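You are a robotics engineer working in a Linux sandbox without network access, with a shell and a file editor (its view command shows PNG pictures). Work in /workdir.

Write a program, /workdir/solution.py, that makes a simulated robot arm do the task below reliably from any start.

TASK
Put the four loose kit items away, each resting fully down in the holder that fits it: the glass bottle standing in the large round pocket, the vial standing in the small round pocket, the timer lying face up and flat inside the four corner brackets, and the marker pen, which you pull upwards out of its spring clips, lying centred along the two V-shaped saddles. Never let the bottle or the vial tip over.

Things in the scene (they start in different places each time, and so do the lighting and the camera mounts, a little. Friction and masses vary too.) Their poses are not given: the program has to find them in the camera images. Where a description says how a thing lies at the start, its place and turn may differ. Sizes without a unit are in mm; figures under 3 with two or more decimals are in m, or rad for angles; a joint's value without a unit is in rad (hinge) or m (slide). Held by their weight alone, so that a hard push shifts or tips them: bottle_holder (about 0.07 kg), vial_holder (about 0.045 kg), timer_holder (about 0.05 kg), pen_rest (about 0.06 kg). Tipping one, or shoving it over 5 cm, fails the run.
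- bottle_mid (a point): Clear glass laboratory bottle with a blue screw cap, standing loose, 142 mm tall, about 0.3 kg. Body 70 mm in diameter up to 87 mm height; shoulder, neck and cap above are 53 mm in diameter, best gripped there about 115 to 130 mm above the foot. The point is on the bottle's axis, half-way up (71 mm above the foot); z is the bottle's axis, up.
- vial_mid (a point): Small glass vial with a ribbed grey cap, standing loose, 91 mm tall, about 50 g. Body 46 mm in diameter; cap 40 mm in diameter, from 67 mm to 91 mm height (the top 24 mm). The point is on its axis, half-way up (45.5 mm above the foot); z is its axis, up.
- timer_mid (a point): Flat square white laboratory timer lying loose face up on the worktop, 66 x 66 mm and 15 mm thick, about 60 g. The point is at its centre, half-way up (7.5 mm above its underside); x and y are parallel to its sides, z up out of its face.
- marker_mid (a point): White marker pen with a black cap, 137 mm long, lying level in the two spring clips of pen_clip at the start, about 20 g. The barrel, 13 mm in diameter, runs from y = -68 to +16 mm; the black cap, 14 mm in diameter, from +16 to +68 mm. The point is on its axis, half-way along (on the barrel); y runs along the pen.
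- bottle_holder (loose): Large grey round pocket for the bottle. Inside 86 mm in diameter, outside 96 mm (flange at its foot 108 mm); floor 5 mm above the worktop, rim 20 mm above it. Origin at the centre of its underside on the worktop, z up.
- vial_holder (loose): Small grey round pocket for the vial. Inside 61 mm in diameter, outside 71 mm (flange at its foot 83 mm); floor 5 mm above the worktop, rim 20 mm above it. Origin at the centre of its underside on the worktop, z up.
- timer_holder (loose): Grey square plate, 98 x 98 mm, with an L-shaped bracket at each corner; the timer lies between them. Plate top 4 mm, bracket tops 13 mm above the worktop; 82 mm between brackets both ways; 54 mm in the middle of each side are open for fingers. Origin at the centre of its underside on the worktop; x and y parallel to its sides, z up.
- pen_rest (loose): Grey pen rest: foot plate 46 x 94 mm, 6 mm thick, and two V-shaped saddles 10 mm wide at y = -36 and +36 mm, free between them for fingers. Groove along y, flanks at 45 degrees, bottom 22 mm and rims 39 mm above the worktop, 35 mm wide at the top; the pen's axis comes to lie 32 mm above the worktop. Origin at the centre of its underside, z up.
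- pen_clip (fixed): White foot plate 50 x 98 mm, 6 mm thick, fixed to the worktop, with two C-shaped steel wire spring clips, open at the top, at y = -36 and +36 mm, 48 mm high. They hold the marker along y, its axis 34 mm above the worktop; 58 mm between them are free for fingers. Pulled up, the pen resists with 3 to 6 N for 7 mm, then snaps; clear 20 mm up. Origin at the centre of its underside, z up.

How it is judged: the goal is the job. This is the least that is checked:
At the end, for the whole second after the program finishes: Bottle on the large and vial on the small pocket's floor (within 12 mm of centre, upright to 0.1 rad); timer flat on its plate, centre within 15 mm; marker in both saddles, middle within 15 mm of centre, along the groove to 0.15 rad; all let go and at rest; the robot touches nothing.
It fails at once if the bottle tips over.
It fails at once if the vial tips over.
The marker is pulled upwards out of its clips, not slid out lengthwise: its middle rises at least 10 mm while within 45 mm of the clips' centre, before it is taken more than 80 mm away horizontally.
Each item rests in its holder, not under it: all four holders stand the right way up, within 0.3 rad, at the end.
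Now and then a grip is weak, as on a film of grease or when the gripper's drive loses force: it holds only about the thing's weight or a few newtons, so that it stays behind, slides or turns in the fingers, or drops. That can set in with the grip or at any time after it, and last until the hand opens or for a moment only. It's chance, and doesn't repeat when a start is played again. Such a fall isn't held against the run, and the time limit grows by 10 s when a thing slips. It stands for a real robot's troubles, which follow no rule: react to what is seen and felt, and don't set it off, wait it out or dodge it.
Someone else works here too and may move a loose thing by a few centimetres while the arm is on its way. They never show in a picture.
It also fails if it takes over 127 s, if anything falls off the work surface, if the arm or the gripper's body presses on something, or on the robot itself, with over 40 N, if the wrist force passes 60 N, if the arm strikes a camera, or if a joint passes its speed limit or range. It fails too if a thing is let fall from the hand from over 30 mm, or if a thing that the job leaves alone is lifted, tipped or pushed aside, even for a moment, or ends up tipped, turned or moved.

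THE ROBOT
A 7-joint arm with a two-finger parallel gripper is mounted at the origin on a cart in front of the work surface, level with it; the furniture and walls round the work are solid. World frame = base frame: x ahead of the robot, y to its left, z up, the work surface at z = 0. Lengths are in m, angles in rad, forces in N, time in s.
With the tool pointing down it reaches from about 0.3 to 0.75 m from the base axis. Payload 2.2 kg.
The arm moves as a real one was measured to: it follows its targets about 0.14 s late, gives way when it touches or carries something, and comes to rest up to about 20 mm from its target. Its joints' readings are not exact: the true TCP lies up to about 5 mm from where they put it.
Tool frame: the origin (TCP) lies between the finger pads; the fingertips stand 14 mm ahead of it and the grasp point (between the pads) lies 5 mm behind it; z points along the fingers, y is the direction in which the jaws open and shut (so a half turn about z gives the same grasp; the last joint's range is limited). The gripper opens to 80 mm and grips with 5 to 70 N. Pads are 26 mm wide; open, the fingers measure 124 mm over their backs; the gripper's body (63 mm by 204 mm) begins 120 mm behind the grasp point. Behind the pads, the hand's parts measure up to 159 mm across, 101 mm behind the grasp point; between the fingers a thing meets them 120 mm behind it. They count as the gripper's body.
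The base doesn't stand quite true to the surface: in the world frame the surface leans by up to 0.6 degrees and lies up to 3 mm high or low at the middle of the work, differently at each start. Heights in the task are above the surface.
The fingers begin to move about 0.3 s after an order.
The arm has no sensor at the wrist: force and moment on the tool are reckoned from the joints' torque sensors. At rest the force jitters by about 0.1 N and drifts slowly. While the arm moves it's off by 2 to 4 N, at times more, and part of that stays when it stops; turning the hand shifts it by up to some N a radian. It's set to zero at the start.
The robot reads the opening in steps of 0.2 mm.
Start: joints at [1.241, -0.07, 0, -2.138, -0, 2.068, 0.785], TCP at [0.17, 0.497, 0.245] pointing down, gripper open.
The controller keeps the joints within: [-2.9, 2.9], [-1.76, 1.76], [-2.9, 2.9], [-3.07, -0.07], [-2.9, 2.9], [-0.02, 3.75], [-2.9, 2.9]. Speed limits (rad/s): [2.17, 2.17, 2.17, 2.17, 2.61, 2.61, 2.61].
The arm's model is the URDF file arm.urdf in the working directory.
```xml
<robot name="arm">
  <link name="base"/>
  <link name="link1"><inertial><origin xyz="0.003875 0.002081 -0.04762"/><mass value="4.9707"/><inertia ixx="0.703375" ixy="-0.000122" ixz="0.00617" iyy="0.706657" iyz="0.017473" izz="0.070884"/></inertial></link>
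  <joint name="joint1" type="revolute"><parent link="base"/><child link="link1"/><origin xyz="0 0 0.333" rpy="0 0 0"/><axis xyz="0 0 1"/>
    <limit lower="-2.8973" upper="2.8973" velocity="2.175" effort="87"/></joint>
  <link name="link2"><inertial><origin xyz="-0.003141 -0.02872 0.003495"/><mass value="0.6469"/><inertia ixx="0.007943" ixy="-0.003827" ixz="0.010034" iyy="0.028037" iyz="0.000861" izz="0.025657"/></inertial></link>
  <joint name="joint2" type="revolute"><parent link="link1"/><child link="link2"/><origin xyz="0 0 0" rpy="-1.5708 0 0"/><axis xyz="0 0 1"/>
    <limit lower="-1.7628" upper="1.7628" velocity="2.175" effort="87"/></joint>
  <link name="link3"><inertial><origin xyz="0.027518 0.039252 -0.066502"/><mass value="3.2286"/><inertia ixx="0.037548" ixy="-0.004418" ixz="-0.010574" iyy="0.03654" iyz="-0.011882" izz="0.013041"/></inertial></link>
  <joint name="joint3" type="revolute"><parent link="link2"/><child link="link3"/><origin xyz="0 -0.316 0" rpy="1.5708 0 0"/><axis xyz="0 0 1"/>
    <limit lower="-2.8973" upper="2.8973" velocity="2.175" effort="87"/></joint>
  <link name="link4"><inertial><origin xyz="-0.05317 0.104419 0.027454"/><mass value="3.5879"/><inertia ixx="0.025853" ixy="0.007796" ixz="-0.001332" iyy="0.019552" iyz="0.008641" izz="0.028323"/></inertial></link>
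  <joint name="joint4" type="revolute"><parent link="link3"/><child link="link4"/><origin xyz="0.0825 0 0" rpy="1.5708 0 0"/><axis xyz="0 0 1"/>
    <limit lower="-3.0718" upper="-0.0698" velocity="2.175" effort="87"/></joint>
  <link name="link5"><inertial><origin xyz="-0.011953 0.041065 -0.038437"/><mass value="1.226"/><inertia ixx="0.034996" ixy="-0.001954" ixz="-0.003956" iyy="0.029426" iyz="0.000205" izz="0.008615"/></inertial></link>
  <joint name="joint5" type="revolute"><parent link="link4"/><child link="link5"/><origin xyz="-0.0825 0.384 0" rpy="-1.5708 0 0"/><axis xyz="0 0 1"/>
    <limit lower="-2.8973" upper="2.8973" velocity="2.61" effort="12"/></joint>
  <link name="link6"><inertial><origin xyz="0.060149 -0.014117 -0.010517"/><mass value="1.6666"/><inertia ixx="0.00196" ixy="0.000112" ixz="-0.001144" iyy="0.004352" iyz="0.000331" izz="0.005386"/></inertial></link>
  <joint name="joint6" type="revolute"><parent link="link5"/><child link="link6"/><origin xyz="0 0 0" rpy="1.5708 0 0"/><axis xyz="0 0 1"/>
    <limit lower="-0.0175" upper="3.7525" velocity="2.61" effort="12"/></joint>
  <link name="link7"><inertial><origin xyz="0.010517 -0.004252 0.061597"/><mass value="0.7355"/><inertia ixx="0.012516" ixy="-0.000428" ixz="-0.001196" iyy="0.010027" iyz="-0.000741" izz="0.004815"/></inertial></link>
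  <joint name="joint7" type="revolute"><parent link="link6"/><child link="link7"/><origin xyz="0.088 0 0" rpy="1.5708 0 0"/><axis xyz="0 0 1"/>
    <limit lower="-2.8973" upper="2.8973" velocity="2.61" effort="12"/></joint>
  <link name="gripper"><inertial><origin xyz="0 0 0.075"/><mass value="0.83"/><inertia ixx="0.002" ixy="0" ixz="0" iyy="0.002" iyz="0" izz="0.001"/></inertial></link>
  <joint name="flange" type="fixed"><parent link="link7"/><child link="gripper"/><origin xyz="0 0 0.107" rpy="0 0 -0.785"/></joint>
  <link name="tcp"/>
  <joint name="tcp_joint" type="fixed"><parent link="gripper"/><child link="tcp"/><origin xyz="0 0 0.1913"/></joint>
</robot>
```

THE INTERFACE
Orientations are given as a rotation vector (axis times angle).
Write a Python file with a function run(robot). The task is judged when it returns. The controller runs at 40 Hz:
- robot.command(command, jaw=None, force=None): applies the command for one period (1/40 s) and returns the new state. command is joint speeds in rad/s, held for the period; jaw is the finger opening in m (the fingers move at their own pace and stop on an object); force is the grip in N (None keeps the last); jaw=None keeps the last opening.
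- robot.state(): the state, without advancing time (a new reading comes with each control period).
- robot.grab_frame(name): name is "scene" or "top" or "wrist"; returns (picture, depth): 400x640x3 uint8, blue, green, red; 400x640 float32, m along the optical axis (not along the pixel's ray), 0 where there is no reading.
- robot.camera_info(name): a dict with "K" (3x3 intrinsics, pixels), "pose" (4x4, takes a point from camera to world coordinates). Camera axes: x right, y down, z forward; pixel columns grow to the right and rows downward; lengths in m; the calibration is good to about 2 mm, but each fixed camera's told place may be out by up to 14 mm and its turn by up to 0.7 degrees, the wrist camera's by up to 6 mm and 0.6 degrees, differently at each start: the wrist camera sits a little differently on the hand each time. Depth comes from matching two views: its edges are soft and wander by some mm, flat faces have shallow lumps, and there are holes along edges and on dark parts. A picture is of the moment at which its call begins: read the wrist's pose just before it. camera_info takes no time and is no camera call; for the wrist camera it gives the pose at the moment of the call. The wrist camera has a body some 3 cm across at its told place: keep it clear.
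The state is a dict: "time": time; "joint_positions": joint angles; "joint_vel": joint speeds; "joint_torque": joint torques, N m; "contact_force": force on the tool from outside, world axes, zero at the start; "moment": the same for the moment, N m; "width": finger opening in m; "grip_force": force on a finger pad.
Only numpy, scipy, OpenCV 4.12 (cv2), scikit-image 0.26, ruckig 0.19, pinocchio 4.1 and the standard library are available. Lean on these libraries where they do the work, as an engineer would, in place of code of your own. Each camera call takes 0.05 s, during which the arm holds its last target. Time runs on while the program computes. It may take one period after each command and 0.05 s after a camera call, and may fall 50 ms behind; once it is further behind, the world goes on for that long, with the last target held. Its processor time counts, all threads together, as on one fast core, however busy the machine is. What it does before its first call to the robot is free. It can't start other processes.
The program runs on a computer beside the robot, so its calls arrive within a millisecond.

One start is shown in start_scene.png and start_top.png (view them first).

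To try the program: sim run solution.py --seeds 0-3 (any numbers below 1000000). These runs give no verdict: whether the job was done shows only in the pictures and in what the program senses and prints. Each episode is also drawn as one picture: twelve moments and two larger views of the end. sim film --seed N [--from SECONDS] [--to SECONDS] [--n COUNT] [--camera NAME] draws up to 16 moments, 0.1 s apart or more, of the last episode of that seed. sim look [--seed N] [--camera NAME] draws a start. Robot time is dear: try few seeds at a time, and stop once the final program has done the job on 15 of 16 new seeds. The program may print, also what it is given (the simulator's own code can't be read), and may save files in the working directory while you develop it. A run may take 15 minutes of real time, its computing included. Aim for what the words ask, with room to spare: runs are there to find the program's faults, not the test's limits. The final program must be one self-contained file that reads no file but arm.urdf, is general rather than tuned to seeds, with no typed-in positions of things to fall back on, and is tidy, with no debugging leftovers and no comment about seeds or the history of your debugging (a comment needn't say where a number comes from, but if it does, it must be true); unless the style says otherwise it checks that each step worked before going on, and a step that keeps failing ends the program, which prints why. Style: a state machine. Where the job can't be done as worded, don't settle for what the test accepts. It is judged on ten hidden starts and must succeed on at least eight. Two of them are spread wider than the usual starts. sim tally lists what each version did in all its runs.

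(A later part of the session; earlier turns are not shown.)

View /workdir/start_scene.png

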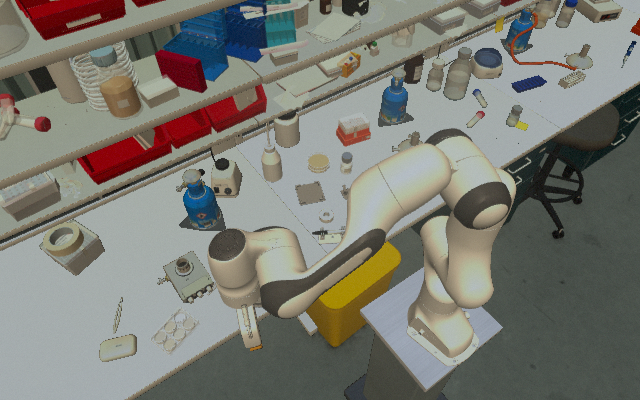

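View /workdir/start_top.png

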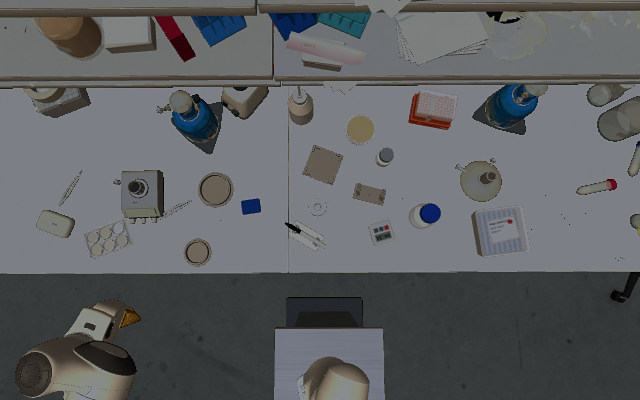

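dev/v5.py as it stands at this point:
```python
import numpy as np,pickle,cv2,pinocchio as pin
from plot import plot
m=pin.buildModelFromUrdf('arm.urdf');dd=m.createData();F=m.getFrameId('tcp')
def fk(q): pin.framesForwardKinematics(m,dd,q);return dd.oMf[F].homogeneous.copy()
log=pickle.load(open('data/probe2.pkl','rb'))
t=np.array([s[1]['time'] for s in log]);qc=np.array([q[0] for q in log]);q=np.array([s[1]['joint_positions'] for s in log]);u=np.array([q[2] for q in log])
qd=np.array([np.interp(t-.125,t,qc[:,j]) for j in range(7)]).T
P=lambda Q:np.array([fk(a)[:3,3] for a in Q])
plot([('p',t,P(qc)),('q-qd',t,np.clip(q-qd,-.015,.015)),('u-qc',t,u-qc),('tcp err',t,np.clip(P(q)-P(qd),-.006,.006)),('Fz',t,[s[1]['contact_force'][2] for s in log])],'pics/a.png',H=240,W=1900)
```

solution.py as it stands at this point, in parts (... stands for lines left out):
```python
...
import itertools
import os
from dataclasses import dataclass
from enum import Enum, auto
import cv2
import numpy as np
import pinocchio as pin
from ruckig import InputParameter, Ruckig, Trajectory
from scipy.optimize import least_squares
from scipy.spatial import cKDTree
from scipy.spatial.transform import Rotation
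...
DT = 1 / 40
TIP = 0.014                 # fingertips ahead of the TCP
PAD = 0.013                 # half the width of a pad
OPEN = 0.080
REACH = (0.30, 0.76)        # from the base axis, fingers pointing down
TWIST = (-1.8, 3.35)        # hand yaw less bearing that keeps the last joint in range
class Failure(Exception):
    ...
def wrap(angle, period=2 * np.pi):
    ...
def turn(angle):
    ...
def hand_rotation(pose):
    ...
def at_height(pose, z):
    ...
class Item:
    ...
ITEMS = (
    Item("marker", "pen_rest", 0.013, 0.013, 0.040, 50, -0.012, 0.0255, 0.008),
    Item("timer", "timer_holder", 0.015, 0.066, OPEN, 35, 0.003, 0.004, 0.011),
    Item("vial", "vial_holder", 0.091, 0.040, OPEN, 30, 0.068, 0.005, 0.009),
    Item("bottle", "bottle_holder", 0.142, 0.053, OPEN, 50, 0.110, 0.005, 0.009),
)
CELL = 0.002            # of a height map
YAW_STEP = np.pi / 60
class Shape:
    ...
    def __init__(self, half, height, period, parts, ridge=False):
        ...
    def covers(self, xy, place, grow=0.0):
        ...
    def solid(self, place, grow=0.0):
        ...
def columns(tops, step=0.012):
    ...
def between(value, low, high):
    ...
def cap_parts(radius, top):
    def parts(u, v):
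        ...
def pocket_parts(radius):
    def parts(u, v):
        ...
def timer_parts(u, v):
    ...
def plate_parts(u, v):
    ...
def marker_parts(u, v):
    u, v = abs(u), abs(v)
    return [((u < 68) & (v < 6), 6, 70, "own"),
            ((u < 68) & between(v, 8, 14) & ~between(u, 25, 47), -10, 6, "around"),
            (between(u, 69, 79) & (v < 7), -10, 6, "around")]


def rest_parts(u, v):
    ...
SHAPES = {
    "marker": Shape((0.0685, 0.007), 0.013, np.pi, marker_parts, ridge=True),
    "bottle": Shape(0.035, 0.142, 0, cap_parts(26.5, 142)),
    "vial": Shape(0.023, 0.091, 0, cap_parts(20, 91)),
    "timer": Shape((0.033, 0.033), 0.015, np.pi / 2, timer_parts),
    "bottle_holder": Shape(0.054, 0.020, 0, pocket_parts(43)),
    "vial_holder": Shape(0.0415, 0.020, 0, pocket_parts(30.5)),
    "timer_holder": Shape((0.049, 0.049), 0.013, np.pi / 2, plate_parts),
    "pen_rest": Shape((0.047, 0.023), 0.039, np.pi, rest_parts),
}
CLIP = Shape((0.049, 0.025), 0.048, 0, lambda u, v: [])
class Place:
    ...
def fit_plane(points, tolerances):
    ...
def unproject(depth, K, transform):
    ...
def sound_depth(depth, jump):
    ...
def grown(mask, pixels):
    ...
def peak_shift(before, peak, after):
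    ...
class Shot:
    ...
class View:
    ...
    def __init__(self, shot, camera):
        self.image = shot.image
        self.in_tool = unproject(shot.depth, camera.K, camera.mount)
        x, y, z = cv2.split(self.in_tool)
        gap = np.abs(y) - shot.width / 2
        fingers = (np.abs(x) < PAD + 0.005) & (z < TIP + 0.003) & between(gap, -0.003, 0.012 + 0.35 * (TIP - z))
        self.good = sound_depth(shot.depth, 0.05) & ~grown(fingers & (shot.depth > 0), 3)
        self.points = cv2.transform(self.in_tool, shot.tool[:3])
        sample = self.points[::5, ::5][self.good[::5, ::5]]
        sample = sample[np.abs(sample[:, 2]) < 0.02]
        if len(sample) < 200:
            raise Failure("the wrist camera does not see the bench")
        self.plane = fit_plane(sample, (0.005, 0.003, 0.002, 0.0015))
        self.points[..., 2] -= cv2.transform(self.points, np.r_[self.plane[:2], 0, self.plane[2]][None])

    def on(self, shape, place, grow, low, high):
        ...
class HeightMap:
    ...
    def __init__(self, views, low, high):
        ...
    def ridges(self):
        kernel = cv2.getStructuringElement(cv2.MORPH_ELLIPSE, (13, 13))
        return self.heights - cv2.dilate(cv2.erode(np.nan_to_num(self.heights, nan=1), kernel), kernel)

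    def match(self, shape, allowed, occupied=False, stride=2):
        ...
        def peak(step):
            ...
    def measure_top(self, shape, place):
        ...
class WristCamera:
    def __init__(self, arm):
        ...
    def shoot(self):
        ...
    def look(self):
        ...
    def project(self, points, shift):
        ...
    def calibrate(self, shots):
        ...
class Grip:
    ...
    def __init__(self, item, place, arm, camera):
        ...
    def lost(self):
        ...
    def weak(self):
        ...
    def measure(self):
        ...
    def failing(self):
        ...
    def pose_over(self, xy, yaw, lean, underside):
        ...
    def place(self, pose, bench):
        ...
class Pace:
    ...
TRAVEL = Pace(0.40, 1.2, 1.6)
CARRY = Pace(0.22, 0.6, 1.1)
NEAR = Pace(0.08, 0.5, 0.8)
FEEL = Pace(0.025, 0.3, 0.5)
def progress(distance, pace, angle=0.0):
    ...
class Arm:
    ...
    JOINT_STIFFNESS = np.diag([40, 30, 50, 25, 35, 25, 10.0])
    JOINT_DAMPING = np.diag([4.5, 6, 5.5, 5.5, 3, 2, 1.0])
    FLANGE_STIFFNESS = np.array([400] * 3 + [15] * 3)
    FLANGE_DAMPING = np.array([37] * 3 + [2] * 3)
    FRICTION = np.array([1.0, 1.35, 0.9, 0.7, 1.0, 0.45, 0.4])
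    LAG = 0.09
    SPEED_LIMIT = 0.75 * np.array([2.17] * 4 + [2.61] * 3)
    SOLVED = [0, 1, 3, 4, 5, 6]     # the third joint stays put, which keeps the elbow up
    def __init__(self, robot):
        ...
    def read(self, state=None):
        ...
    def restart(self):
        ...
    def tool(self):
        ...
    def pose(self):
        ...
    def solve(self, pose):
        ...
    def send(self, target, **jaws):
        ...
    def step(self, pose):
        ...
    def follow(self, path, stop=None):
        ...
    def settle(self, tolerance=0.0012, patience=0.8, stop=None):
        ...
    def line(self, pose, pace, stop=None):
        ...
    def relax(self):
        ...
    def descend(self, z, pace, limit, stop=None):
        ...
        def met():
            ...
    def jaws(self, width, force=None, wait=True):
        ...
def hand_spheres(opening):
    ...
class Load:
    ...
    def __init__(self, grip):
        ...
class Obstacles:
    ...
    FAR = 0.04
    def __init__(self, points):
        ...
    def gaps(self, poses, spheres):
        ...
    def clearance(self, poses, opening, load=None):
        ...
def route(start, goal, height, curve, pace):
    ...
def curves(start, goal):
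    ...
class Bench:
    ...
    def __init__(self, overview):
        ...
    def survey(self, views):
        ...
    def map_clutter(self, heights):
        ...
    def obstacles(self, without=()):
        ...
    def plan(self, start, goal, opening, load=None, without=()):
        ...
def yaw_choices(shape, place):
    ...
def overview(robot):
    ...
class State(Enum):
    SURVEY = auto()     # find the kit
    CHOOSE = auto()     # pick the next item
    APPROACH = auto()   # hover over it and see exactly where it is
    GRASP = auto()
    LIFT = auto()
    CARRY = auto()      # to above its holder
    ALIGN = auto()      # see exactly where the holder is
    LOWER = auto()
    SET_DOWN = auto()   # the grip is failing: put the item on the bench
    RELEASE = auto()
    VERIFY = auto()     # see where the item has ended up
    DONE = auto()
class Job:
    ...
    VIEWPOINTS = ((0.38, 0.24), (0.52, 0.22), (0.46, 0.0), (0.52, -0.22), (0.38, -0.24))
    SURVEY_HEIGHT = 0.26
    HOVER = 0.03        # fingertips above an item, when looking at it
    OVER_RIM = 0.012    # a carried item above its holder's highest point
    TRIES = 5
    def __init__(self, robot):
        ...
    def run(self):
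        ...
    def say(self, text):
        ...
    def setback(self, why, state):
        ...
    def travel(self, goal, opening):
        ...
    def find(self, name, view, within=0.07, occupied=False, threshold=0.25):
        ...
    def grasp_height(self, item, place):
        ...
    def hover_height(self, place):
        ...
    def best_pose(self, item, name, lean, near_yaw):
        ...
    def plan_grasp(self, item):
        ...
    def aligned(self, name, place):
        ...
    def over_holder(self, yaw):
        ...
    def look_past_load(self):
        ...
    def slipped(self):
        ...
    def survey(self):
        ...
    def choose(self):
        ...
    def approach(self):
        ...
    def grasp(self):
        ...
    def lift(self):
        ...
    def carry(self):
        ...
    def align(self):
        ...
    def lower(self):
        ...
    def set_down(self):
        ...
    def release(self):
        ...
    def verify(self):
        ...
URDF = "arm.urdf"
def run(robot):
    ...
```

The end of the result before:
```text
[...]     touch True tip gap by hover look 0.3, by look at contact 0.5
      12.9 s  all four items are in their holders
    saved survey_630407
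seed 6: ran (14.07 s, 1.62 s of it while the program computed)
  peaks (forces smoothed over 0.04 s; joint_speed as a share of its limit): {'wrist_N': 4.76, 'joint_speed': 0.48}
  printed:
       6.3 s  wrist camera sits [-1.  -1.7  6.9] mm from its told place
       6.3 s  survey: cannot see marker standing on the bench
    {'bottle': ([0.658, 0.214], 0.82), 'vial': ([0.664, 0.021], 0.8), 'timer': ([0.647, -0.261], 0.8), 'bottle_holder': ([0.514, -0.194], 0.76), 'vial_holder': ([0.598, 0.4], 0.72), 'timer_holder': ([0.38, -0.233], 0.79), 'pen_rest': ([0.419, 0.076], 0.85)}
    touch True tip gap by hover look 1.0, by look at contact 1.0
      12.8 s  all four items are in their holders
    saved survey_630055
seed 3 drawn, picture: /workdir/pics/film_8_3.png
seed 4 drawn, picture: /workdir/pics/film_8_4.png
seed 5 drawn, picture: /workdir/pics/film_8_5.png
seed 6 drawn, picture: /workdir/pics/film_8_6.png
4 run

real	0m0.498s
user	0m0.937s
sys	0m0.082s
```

```bash
cd /workdir; cat > dev/lib.py <<'E'
import sys,pickle,glob,numpy as np,cv2,types
sys.path.insert(0,'/workdir')
import solution as S
def load(n):
    D=pickle.load(open(glob.glob(f'/workdir/data/*{n}*.pkl')[0],'rb'));c=S.WristCamera.__new__(S.WristCamera);c.K=D['K'];c.mount=D['mount'].copy();D['cam']=c;return D
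def col(H,lo=-.005,hi=.05):
    c=cv2.applyColorMap(np.clip((np.nan_to_num(H)-lo)/(hi-lo)*255,0,255).astype(np.uint8),cv2.COLORMAP_TURBO);c[np.isnan(H)]=0;return c
def outline(name,p):
    sh=S.SHAPES[name];p=S.Place(**p) if isinstance(p,dict) else p
    if len(sh.half)==1:
        r={'bottle':.0265,'vial':.02}.get(name,sh.radius);a=np.linspace(0,6.283,60);o=r*np.c_[np.cos(a),np.sin(a)]
    else: o=sh.half*np.array([[1,1],[1,-1],[-1,-1],[-1,1]])
    z=p.top if name in('bottle','vial','timer','marker') else .004
    return np.c_[o@S.turn(p.yaw).T+p.xy,np.full(len(o),p.bench+z)]
def overlay(D,shot,items):
    im=shot['image'].copy();im=cv2.convertScaleAbs(im,alpha=1.3)
    for n,p in items:
        if p is None: continue
        P=outline(n,p);T=np.linalg.inv(shot['tool']);uv=D['cam'].project(P@T[:3,:3].T+T[:3,3],0)
        cv2.polylines(im,[(uv*16).astype(np.int32)],1,(0,255,0),1,cv2.LINE_AA,4)
    return im
E
cat > dev/v7.py <<'E'
from lib import *
import time
o=[]
for n in ['627933','628413','630407','630055']:
    D=load(n);V=[S.View(S.Shot(**s[3]),D['cam']) for s in D['shots'][:5]]
    t=time.time();H=S.HeightMap(V,(.25,-.58),(.85,.58));t1=time.time()
    p=H.match(S.SHAPES['marker'],S.between(np.linalg.norm(H.xy,axis=-1),.3,.76),stride=3);print(p,t1-t,time.time()-t1)
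    o.append(np.hstack([cv2.resize(col(a)[::-1,::-1],None,fx=1.5,fy=1.5,interpolation=0) for a in (H.heights,H.ridges())]))
    P=np.concatenate([v.in_tool[(s[3]['depth']>0)] for v,s in zip(V,D['shots'])])
    for z0,z1 in((-.1,-.07),(-.04,-.01)):
      Q=P[S.between(P[:,2],z0,z1)&(abs(P[:,0])<.025)]
      print(' side x',np.percentile(Q[S.between(abs(Q[:,1]),.043,.047),0],[50,80]).round(4),'inner y',np.median(Q[(abs(Q[:,0])<.006)&(Q[:,1]>0),1]).round(4),np.median(Q[(abs(Q[:,0])<.006)&(Q[:,1]<0),1]).round(4))
cv2.imwrite('pics/a.png',np.vstack(o))
E
python dev/v7.py
```

View /workdir/pics/a.png

```text
Place(xy=array([0.38528965, 0.28162675]), yaw=1.3337167508125065, top=0.013, bench=-0.0014350371747610764, score=0.4449116289615631, tilt=0.0) 0.020601987838745117 0.3346550464630127
 side x [0.0122 0.0127] inner y 0.0404 -0.0393
 side x [0.011  0.0118] inner y 0.0401 -0.0395
Place(xy=array([0.6526559 , 0.28423838]), yaw=1.5319496902237029, top=0.013, bench=-0.0020115258119154534, score=0.5557300448417664, tilt=0.0) 0.018860816955566406 0.3315577507019043
 side x [0.0117 0.0122] inner y 0.0408 -0.0398
 side x [0.0108 0.0114] inner y 0.0409 -0.0399
Place(xy=array([ 0.48031591, -0.08951442]), yaw=1.04269289624652, top=0.013, bench=-7.603025950694191e-05, score=0.6472787261009216, tilt=0.0) 0.01846003532409668 0.3295419216156006
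 side x [0.012  0.0124] inner y 0.0398 -0.0398
 side x [0.011  0.0117] inner y 0.04 -0.0397
Place(xy=array([0.37792317, 0.23940547]), yaw=1.513700520520813, top=0.013, bench=0.0031594795875576403, score=0.19928663969039917, tilt=0.0) 0.019176244735717773 0.3296952247619629
 side x [0.0119 0.0124] inner y 0.0405 -0.0396
 side x [0.0108 0.0116] inner y 0.0402 -0.0398
```

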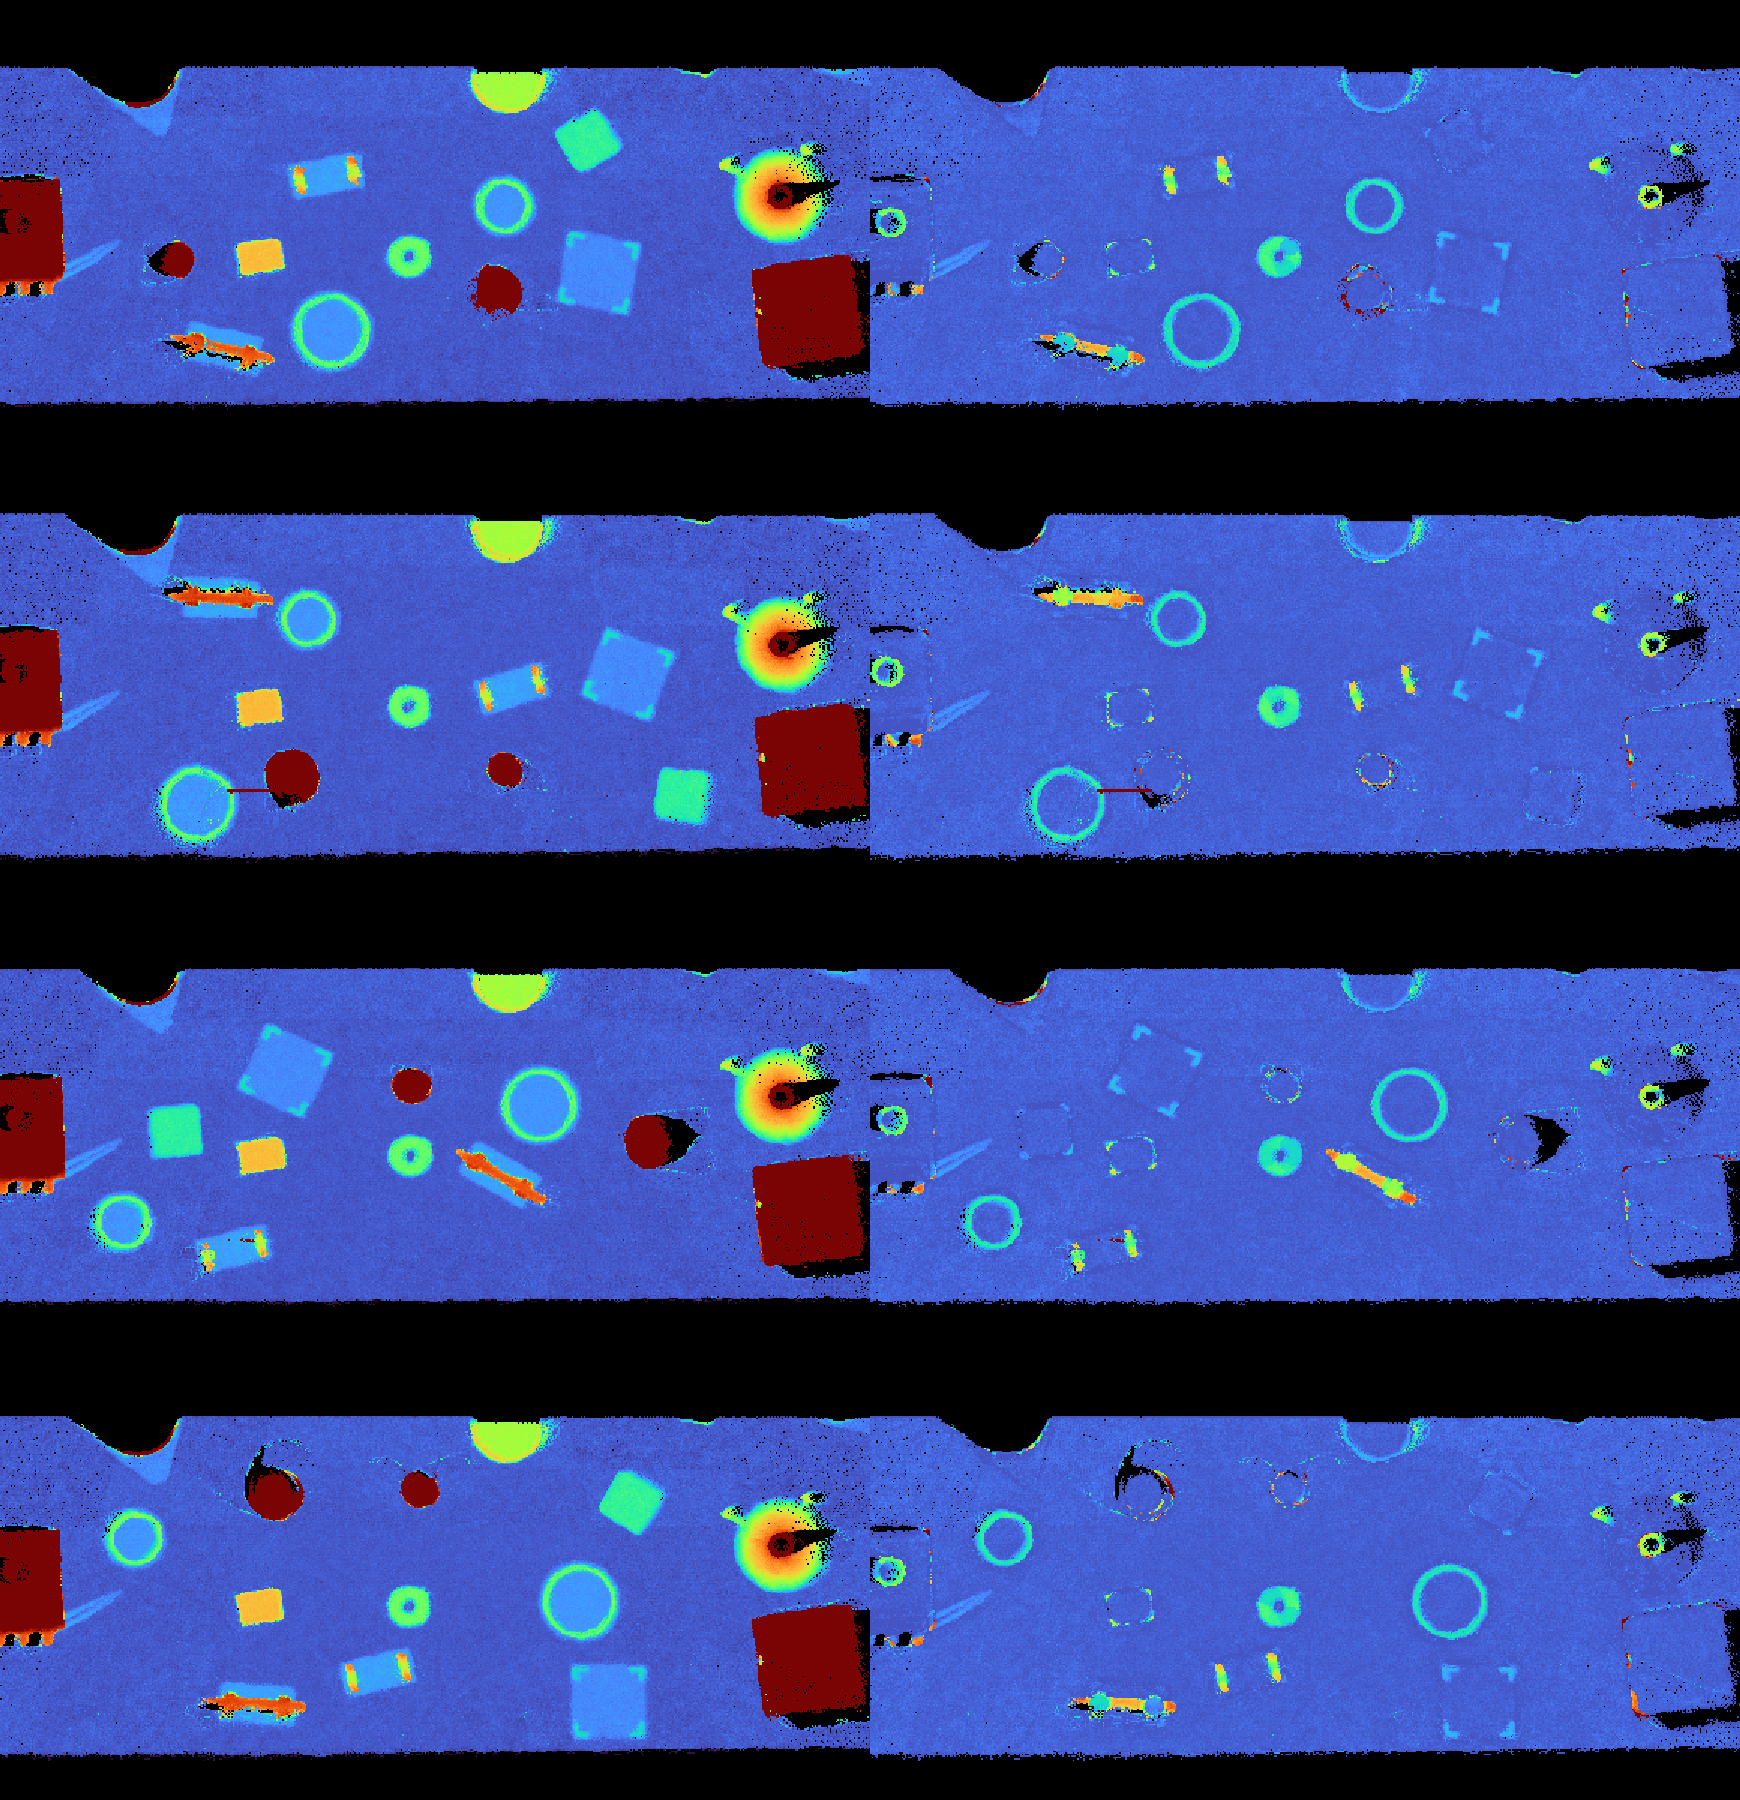

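```bash
cd /workdir; python - <<'E'
s=open('solution.py').read()
def R(a,b):
    global s
    assert s.count(a)==1,a;s=s.replace(a,b)
R('''        kernel = cv2.getStructuringElement(cv2.MORPH_ELLIPSE, (13, 13))
        return self.heights - cv2.dilate(cv2.erode(np.nan_to_num(self.heights, nan=1), kernel), kernel)
''','''        """Narrow raised things only, scaled so that each is 10 mm high whatever it lies on."""
        wide, narrow = (cv2.getStructuringElement(cv2.MORPH_ELLIPSE, (n, n)) for n in (21, 11))
        rise = self.heights - cv2.dilate(cv2.erode(np.nan_to_num(self.heights, nan=1), wide), wide)
        return 0.010 * rise / np.maximum(cv2.dilate(np.nan_to_num(rise), narrow), 0.010)
''')
R('''((u < 68) & (v < 6), 6, 70, "own"),
            ((u < 68) & between(v, 8, 14) & ~between(u, 25, 47), -10, 6, "around"),
            (between(u, 69, 79) & (v < 7), -10, 6, "around")]''','''((u < 68) & (v < 5), 6, 70, "own"),
            ((u < 68) & between(v, 8, 14) & ~between(u, 24, 48), -10, 6, "around"),
            (between(u, 69, 79) & (v < 7), -10, 6, "around")]''')
R('''        self.good = sound''','''        fingers |= (np.abs(x) < 0.03) & (z < -0.08)
        self.good = sound''')
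R("top - 1.5","top - 0.5")
open('solution.py','w').write(s)
E
python dev/v7.py | grep Place; sim run dev/rec.py --seeds 3-6
```

```text
Place(xy=array([0.38504003, 0.28287266]), yaw=1.3555462549310227, top=0.013, bench=-0.0014311625016399376, score=0.5839496850967407, tilt=0.0) 0.021041154861450195 0.34844064712524414
Place(xy=array([0.65236073, 0.28381588]), yaw=1.5383209821099546, top=0.013, bench=-0.0020095408101941364, score=0.7275275588035583, tilt=0.0) 0.019321441650390625 0.3500640392303467
Place(xy=array([ 0.48026395, -0.08938024]), yaw=1.0473640564242106, top=0.013, bench=-7.553929104878025e-05, score=0.7490829229354858, tilt=0.0) 0.019198179244995117 0.3547017574310303
Place(xy=array([0.37734851, 0.23827712]), yaw=1.5036829977625235, top=0.013, bench=0.0031593423820034626, score=0.6607568860054016, tilt=0.0) 0.018815040588378906 0.34439873695373535
seed 3: stopped at 60.61 s: the program stopped with an error, or used up its computing time (60.61 s, 3.88 s of it while the program computed)
  peaks (forces smoothed over 0.04 s; joint_speed as a share of its limit): {'wrist_N': 6.89, 'joint_speed': 0.52}; upsets: ['bottle was moved 25 mm at 3.6 s']
  printed:
    Traceback (most recent call last):
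      File "/workdir/dev/rec.py", line 39, in run
        pickle.dump(dict(log=P.log,shots=shots,events=ev,K=J.camera.K,mount0=mount0,mount=J.camera.mount,overview=J.bench.overview),open(f'/workdir/data/{name}.pkl','wb'))
        ~~~~~~~~~~~^^^^^^^^^^^^^^^^^^^^^^^^^^^^^^^^^^^^^^^^^^^^^^^^^^^^^^^^^^^^^^^^^^^^^^^^^^^^^^^^^^^^^^^^^^^^^^^^^^^^^^^^^^^^^^^^^^^^^^^^^^^^^^^^^^^^^^^^^^^^^^^^^^^^^^^^
    OSError: [Errno 27] File too large
       6.5 s  wrist camera sits [-1.   0.1  5.9] mm from its told place
       6.5 s  marker: next, with 40 mm of room
      19.8 s  marker: stopped -0.6 mm above its seat, touched True
      21.6 s  marker: put away, 1.9 mm off centre, -0.3 mm above its seat, tilted 0.01 and turned 0.01 rad
      21.6 s  timer: next, with 34 mm of room
      30.9 s  timer: stopped 0.9 mm above its seat, touched True
      32.3 s  timer: put away, 0.7 mm off centre, 0.6 mm above its seat, tilted 0.00 and turned 0.01 rad
      32.3 s  vial: next, with 40 mm of room
      44.8 s  vial: stopped 0.2 mm above its seat, touched True
      46.7 s  vial: put away, 1.2 mm off centre, 0.2 mm above its seat, tilted 0.02 and turned 0.00 rad
      46.7 s  bottle: next, with 40 mm of room
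      54.9 s  bottle: its holder was out of sight
      58.8 s  bottle: stopped 0.7 mm above its seat, touched True
      60.6 s  bottle: put away, 0.6 mm off centre, 0.5 mm above its seat, tilted 0.00 and turned 0.00 rad
      60.6 s  all four items are in their holders
    saved full_046992
seed 4: stopped at 61.40 s: the program stopped with an error, or used up its computing time (61.4 s, 4.0 s of it while the program computed)
  peaks (forces smoothed over 0.04 s; joint_speed as a share of its limit): {'wrist_N': 6.76, 'joint_speed': 0.64}
  printed:
    Traceback (most recent call last):
      File "/workdir/dev/rec.py", line 39, in run
        pickle.dump(dict(log=P.log,shots=shots,events=ev,K=J.camera.K,mount0=mount0,mount=J.camera.mount,overview=J.bench.overview),open(f'/workdir/data/{name}.pkl','wb'))
        ~~~~~~~~~~~^^^^^^^^^^^^^^^^^^^^^^^^^^^^^^^^^^^^^^^^^^^^^^^^^^^^^^^^^^^^^^^^^^^^^^^^^^^^^^^^^^^^^^^^^^^^^^^^^^^^^^^^^^^^^^^^^^^^^^^^^^^^^^^^^^^^^^^^^^^^^^^^^^^^^^^^
    OSError: [Errno 27] File too large
       6.3 s  wrist camera sits [-1.9  0.  -1.5] mm from its told place
       6.3 s  marker: next, with 19 mm of room
      15.8 s  marker: the grip is only 12 N
      15.8 s  marker: next, with 17 mm of room
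      25.9 s  marker: stopped -0.6 mm above its seat, touched True
      27.8 s  marker: put away, 1.5 mm off centre, 0.1 mm above its seat, tilted 0.01 and turned 0.01 rad
      27.8 s  timer: next, with 40 mm of room
      37.5 s  timer: stopped 0.5 mm above its seat, touched True
      38.9 s  timer: put away, 0.5 mm off centre, 0.8 mm above its seat, tilted 0.00 and turned 0.01 rad
      38.9 s  vial: next, with 38 mm of room
      49.0 s  vial: stopped 0.8 mm above its seat, touched True
      50.9 s  vial: put away, 1.6 mm off centre, 1.2 mm above its seat, tilted 0.03 and turned 0.00 rad
      50.9 s  bottle: next, with 40 mm of room
      59.5 s  bottle: stopped 1.8 mm above its seat, touched True
      61.4 s  bottle: put away, 1.9 mm off centre, 2.3 mm above its seat, tilted 0.01 and turned 0.00 rad
      61.4 s  all four items are in their holders
    saved full_046455
seed 5: stopped at 61.69 s: the program stopped with an error, or used up its computing time (61.69 s, 3.67 s of it while the program computed)
  peaks (forces smoothed over 0.04 s; joint_speed as a share of its limit): {'wrist_N': 8.38, 'joint_speed': 0.71}
  printed:
    Traceback (most recent call last):
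      File "/workdir/dev/rec.py", line 39, in run
        pickle.dump(dict(log=P.log,shots=shots,events=ev,K=J.camera.K,mount0=mount0,mount=J.camera.mount,overview=J.bench.overview),open(f'/workdir/data/{name}.pkl','wb'))
        ~~~~~~~~~~~^^^^^^^^^^^^^^^^^^^^^^^^^^^^^^^^^^^^^^^^^^^^^^^^^^^^^^^^^^^^^^^^^^^^^^^^^^^^^^^^^^^^^^^^^^^^^^^^^^^^^^^^^^^^^^^^^^^^^^^^^^^^^^^^^^^^^^^^^^^^^^^^^^^^^^^^
    OSError: [Errno 27] File too large
       6.5 s  wrist camera sits [-5.  -1.4  0.7] mm from its told place
       6.5 s  marker: next, with 21 mm of room
      20.2 s  marker: stopped -0.8 mm above its seat, touched True
      22.0 s  marker: put away, 0.9 mm off centre, -0.4 mm above its seat, tilted 0.01 and turned 0.02 rad
      22.0 s  timer: next, with 40 mm of room
      26.0 s  timer: the grip has dropped to 8 N
      28.6 s  timer: next, with 40 mm of room
      34.4 s  timer: the grip has dropped to 9 N
      36.5 s  timer: put away, 2.8 mm off centre, 0.5 mm above its seat, tilted 0.00 and turned 0.01 rad
      36.5 s  vial: next, with 40 mm of room
      47.9 s  vial: stopped -0.0 mm above its seat, touched True
      49.8 s  vial: put away, 1.2 mm off centre, -0.0 mm above its seat, tilted 0.02 and turned 0.00 rad
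      49.8 s  bottle: next, with 40 mm of room
      59.9 s  bottle: stopped 0.5 mm above its seat, touched True
      61.7 s  bottle: put away, 0.6 mm off centre, 0.4 mm above its seat, tilted 0.01 and turned 0.00 rad
      61.7 s  all four items are in their holders
    saved full_081269
seed 6: stopped at 70.33 s: the program stopped with an error, or used up its computing time (70.33 s, 5.18 s of it while the program computed)
  peaks (forces smoothed over 0.04 s; joint_speed as a share of its limit): {'wrist_N': 11.95, 'joint_speed': 0.6}
  printed:
    Traceback (most recent call last):
      File "/workdir/dev/rec.py", line 39, in run
        pickle.dump(dict(log=P.log,shots=shots,events=ev,K=J.camera.K,mount0=mount0,mount=J.camera.mount,overview=J.bench.overview),open(f'/workdir/data/{name}.pkl','wb'))
        ~~~~~~~~~~~^^^^^^^^^^^^^^^^^^^^^^^^^^^^^^^^^^^^^^^^^^^^^^^^^^^^^^^^^^^^^^^^^^^^^^^^^^^^^^^^^^^^^^^^^^^^^^^^^^^^^^^^^^^^^^^^^^^^^^^^^^^^^^^^^^^^^^^^^^^^^^^^^^^^^^^^
    OSError: [Errno 27] File too large
       6.3 s  wrist camera sits [-0.4 -1.7  7. ] mm from its told place
       6.3 s  marker: next, with 40 mm of room
      19.0 s  marker: stopped -0.6 mm above its seat, touched True
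      20.8 s  marker: put away, 1.4 mm off centre, -0.1 mm above its seat, tilted 0.01 and turned 0.02 rad
      20.8 s  timer: next, with 40 mm of room
      31.6 s  timer: stopped 0.8 mm above its seat, touched True
      33.1 s  timer: put away, 1.1 mm off centre, 0.7 mm above its seat, tilted 0.00 and turned 0.01 rad
      33.1 s  vial: next, with 40 mm of room
      43.4 s  vial: slid 0 mm and turned 0.00 rad in the fingers
      46.0 s  vial: put away, 7.6 mm off centre, 0.7 mm above its seat, tilted 0.03 and turned 0.00 rad
      46.0 s  bottle: next, with 40 mm of room
      55.8 s  bottle: its holder was out of sight
      58.7 s  bottle: its holder was out of sight
      61.6 s  bottle: its holder was out of sight
      64.5 s  bottle: its holder was out of sight
      67.4 s  bottle: its holder was out of sight
    Traceback (most recent call last):
      File "/workdir/dev/rec.py", line 33, in run
        try: J.run()
             ~~~~~^^
      File "/workdir/solution.py", line 841, in run
        state = getattr(self, state.name.lower())()
      File "/workdir/dev/rec.py", line 26, in g
        r=f()
      File "/workdir/solution.py", line 1054, in align
        return self.setback("its holder was out of sight", State.CARRY)
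               ~~~~~~~~~~~~^^^^^^^^^^^^^^^^^^^^^^^^^^^^^^^^^^^^^^^^^^^^
      File "/workdir/solution.py", line 852, in setback
        raise Failure(f"{name}: {why}, after {self.TRIES} earlier setbacks")
    solution.Failure: bottle: its holder was out of sight, after 5 earlier setbacks
    
    saved full_189679
seed 3 drawn, picture: /workdir/pics/film_12_3.png
seed 4 drawn, picture: /workdir/pics/film_12_4.png
seed 5 drawn, picture: /workdir/pics/film_12_5.png
seed 6 drawn, picture: /workdir/pics/film_12_6.png
4 run
```

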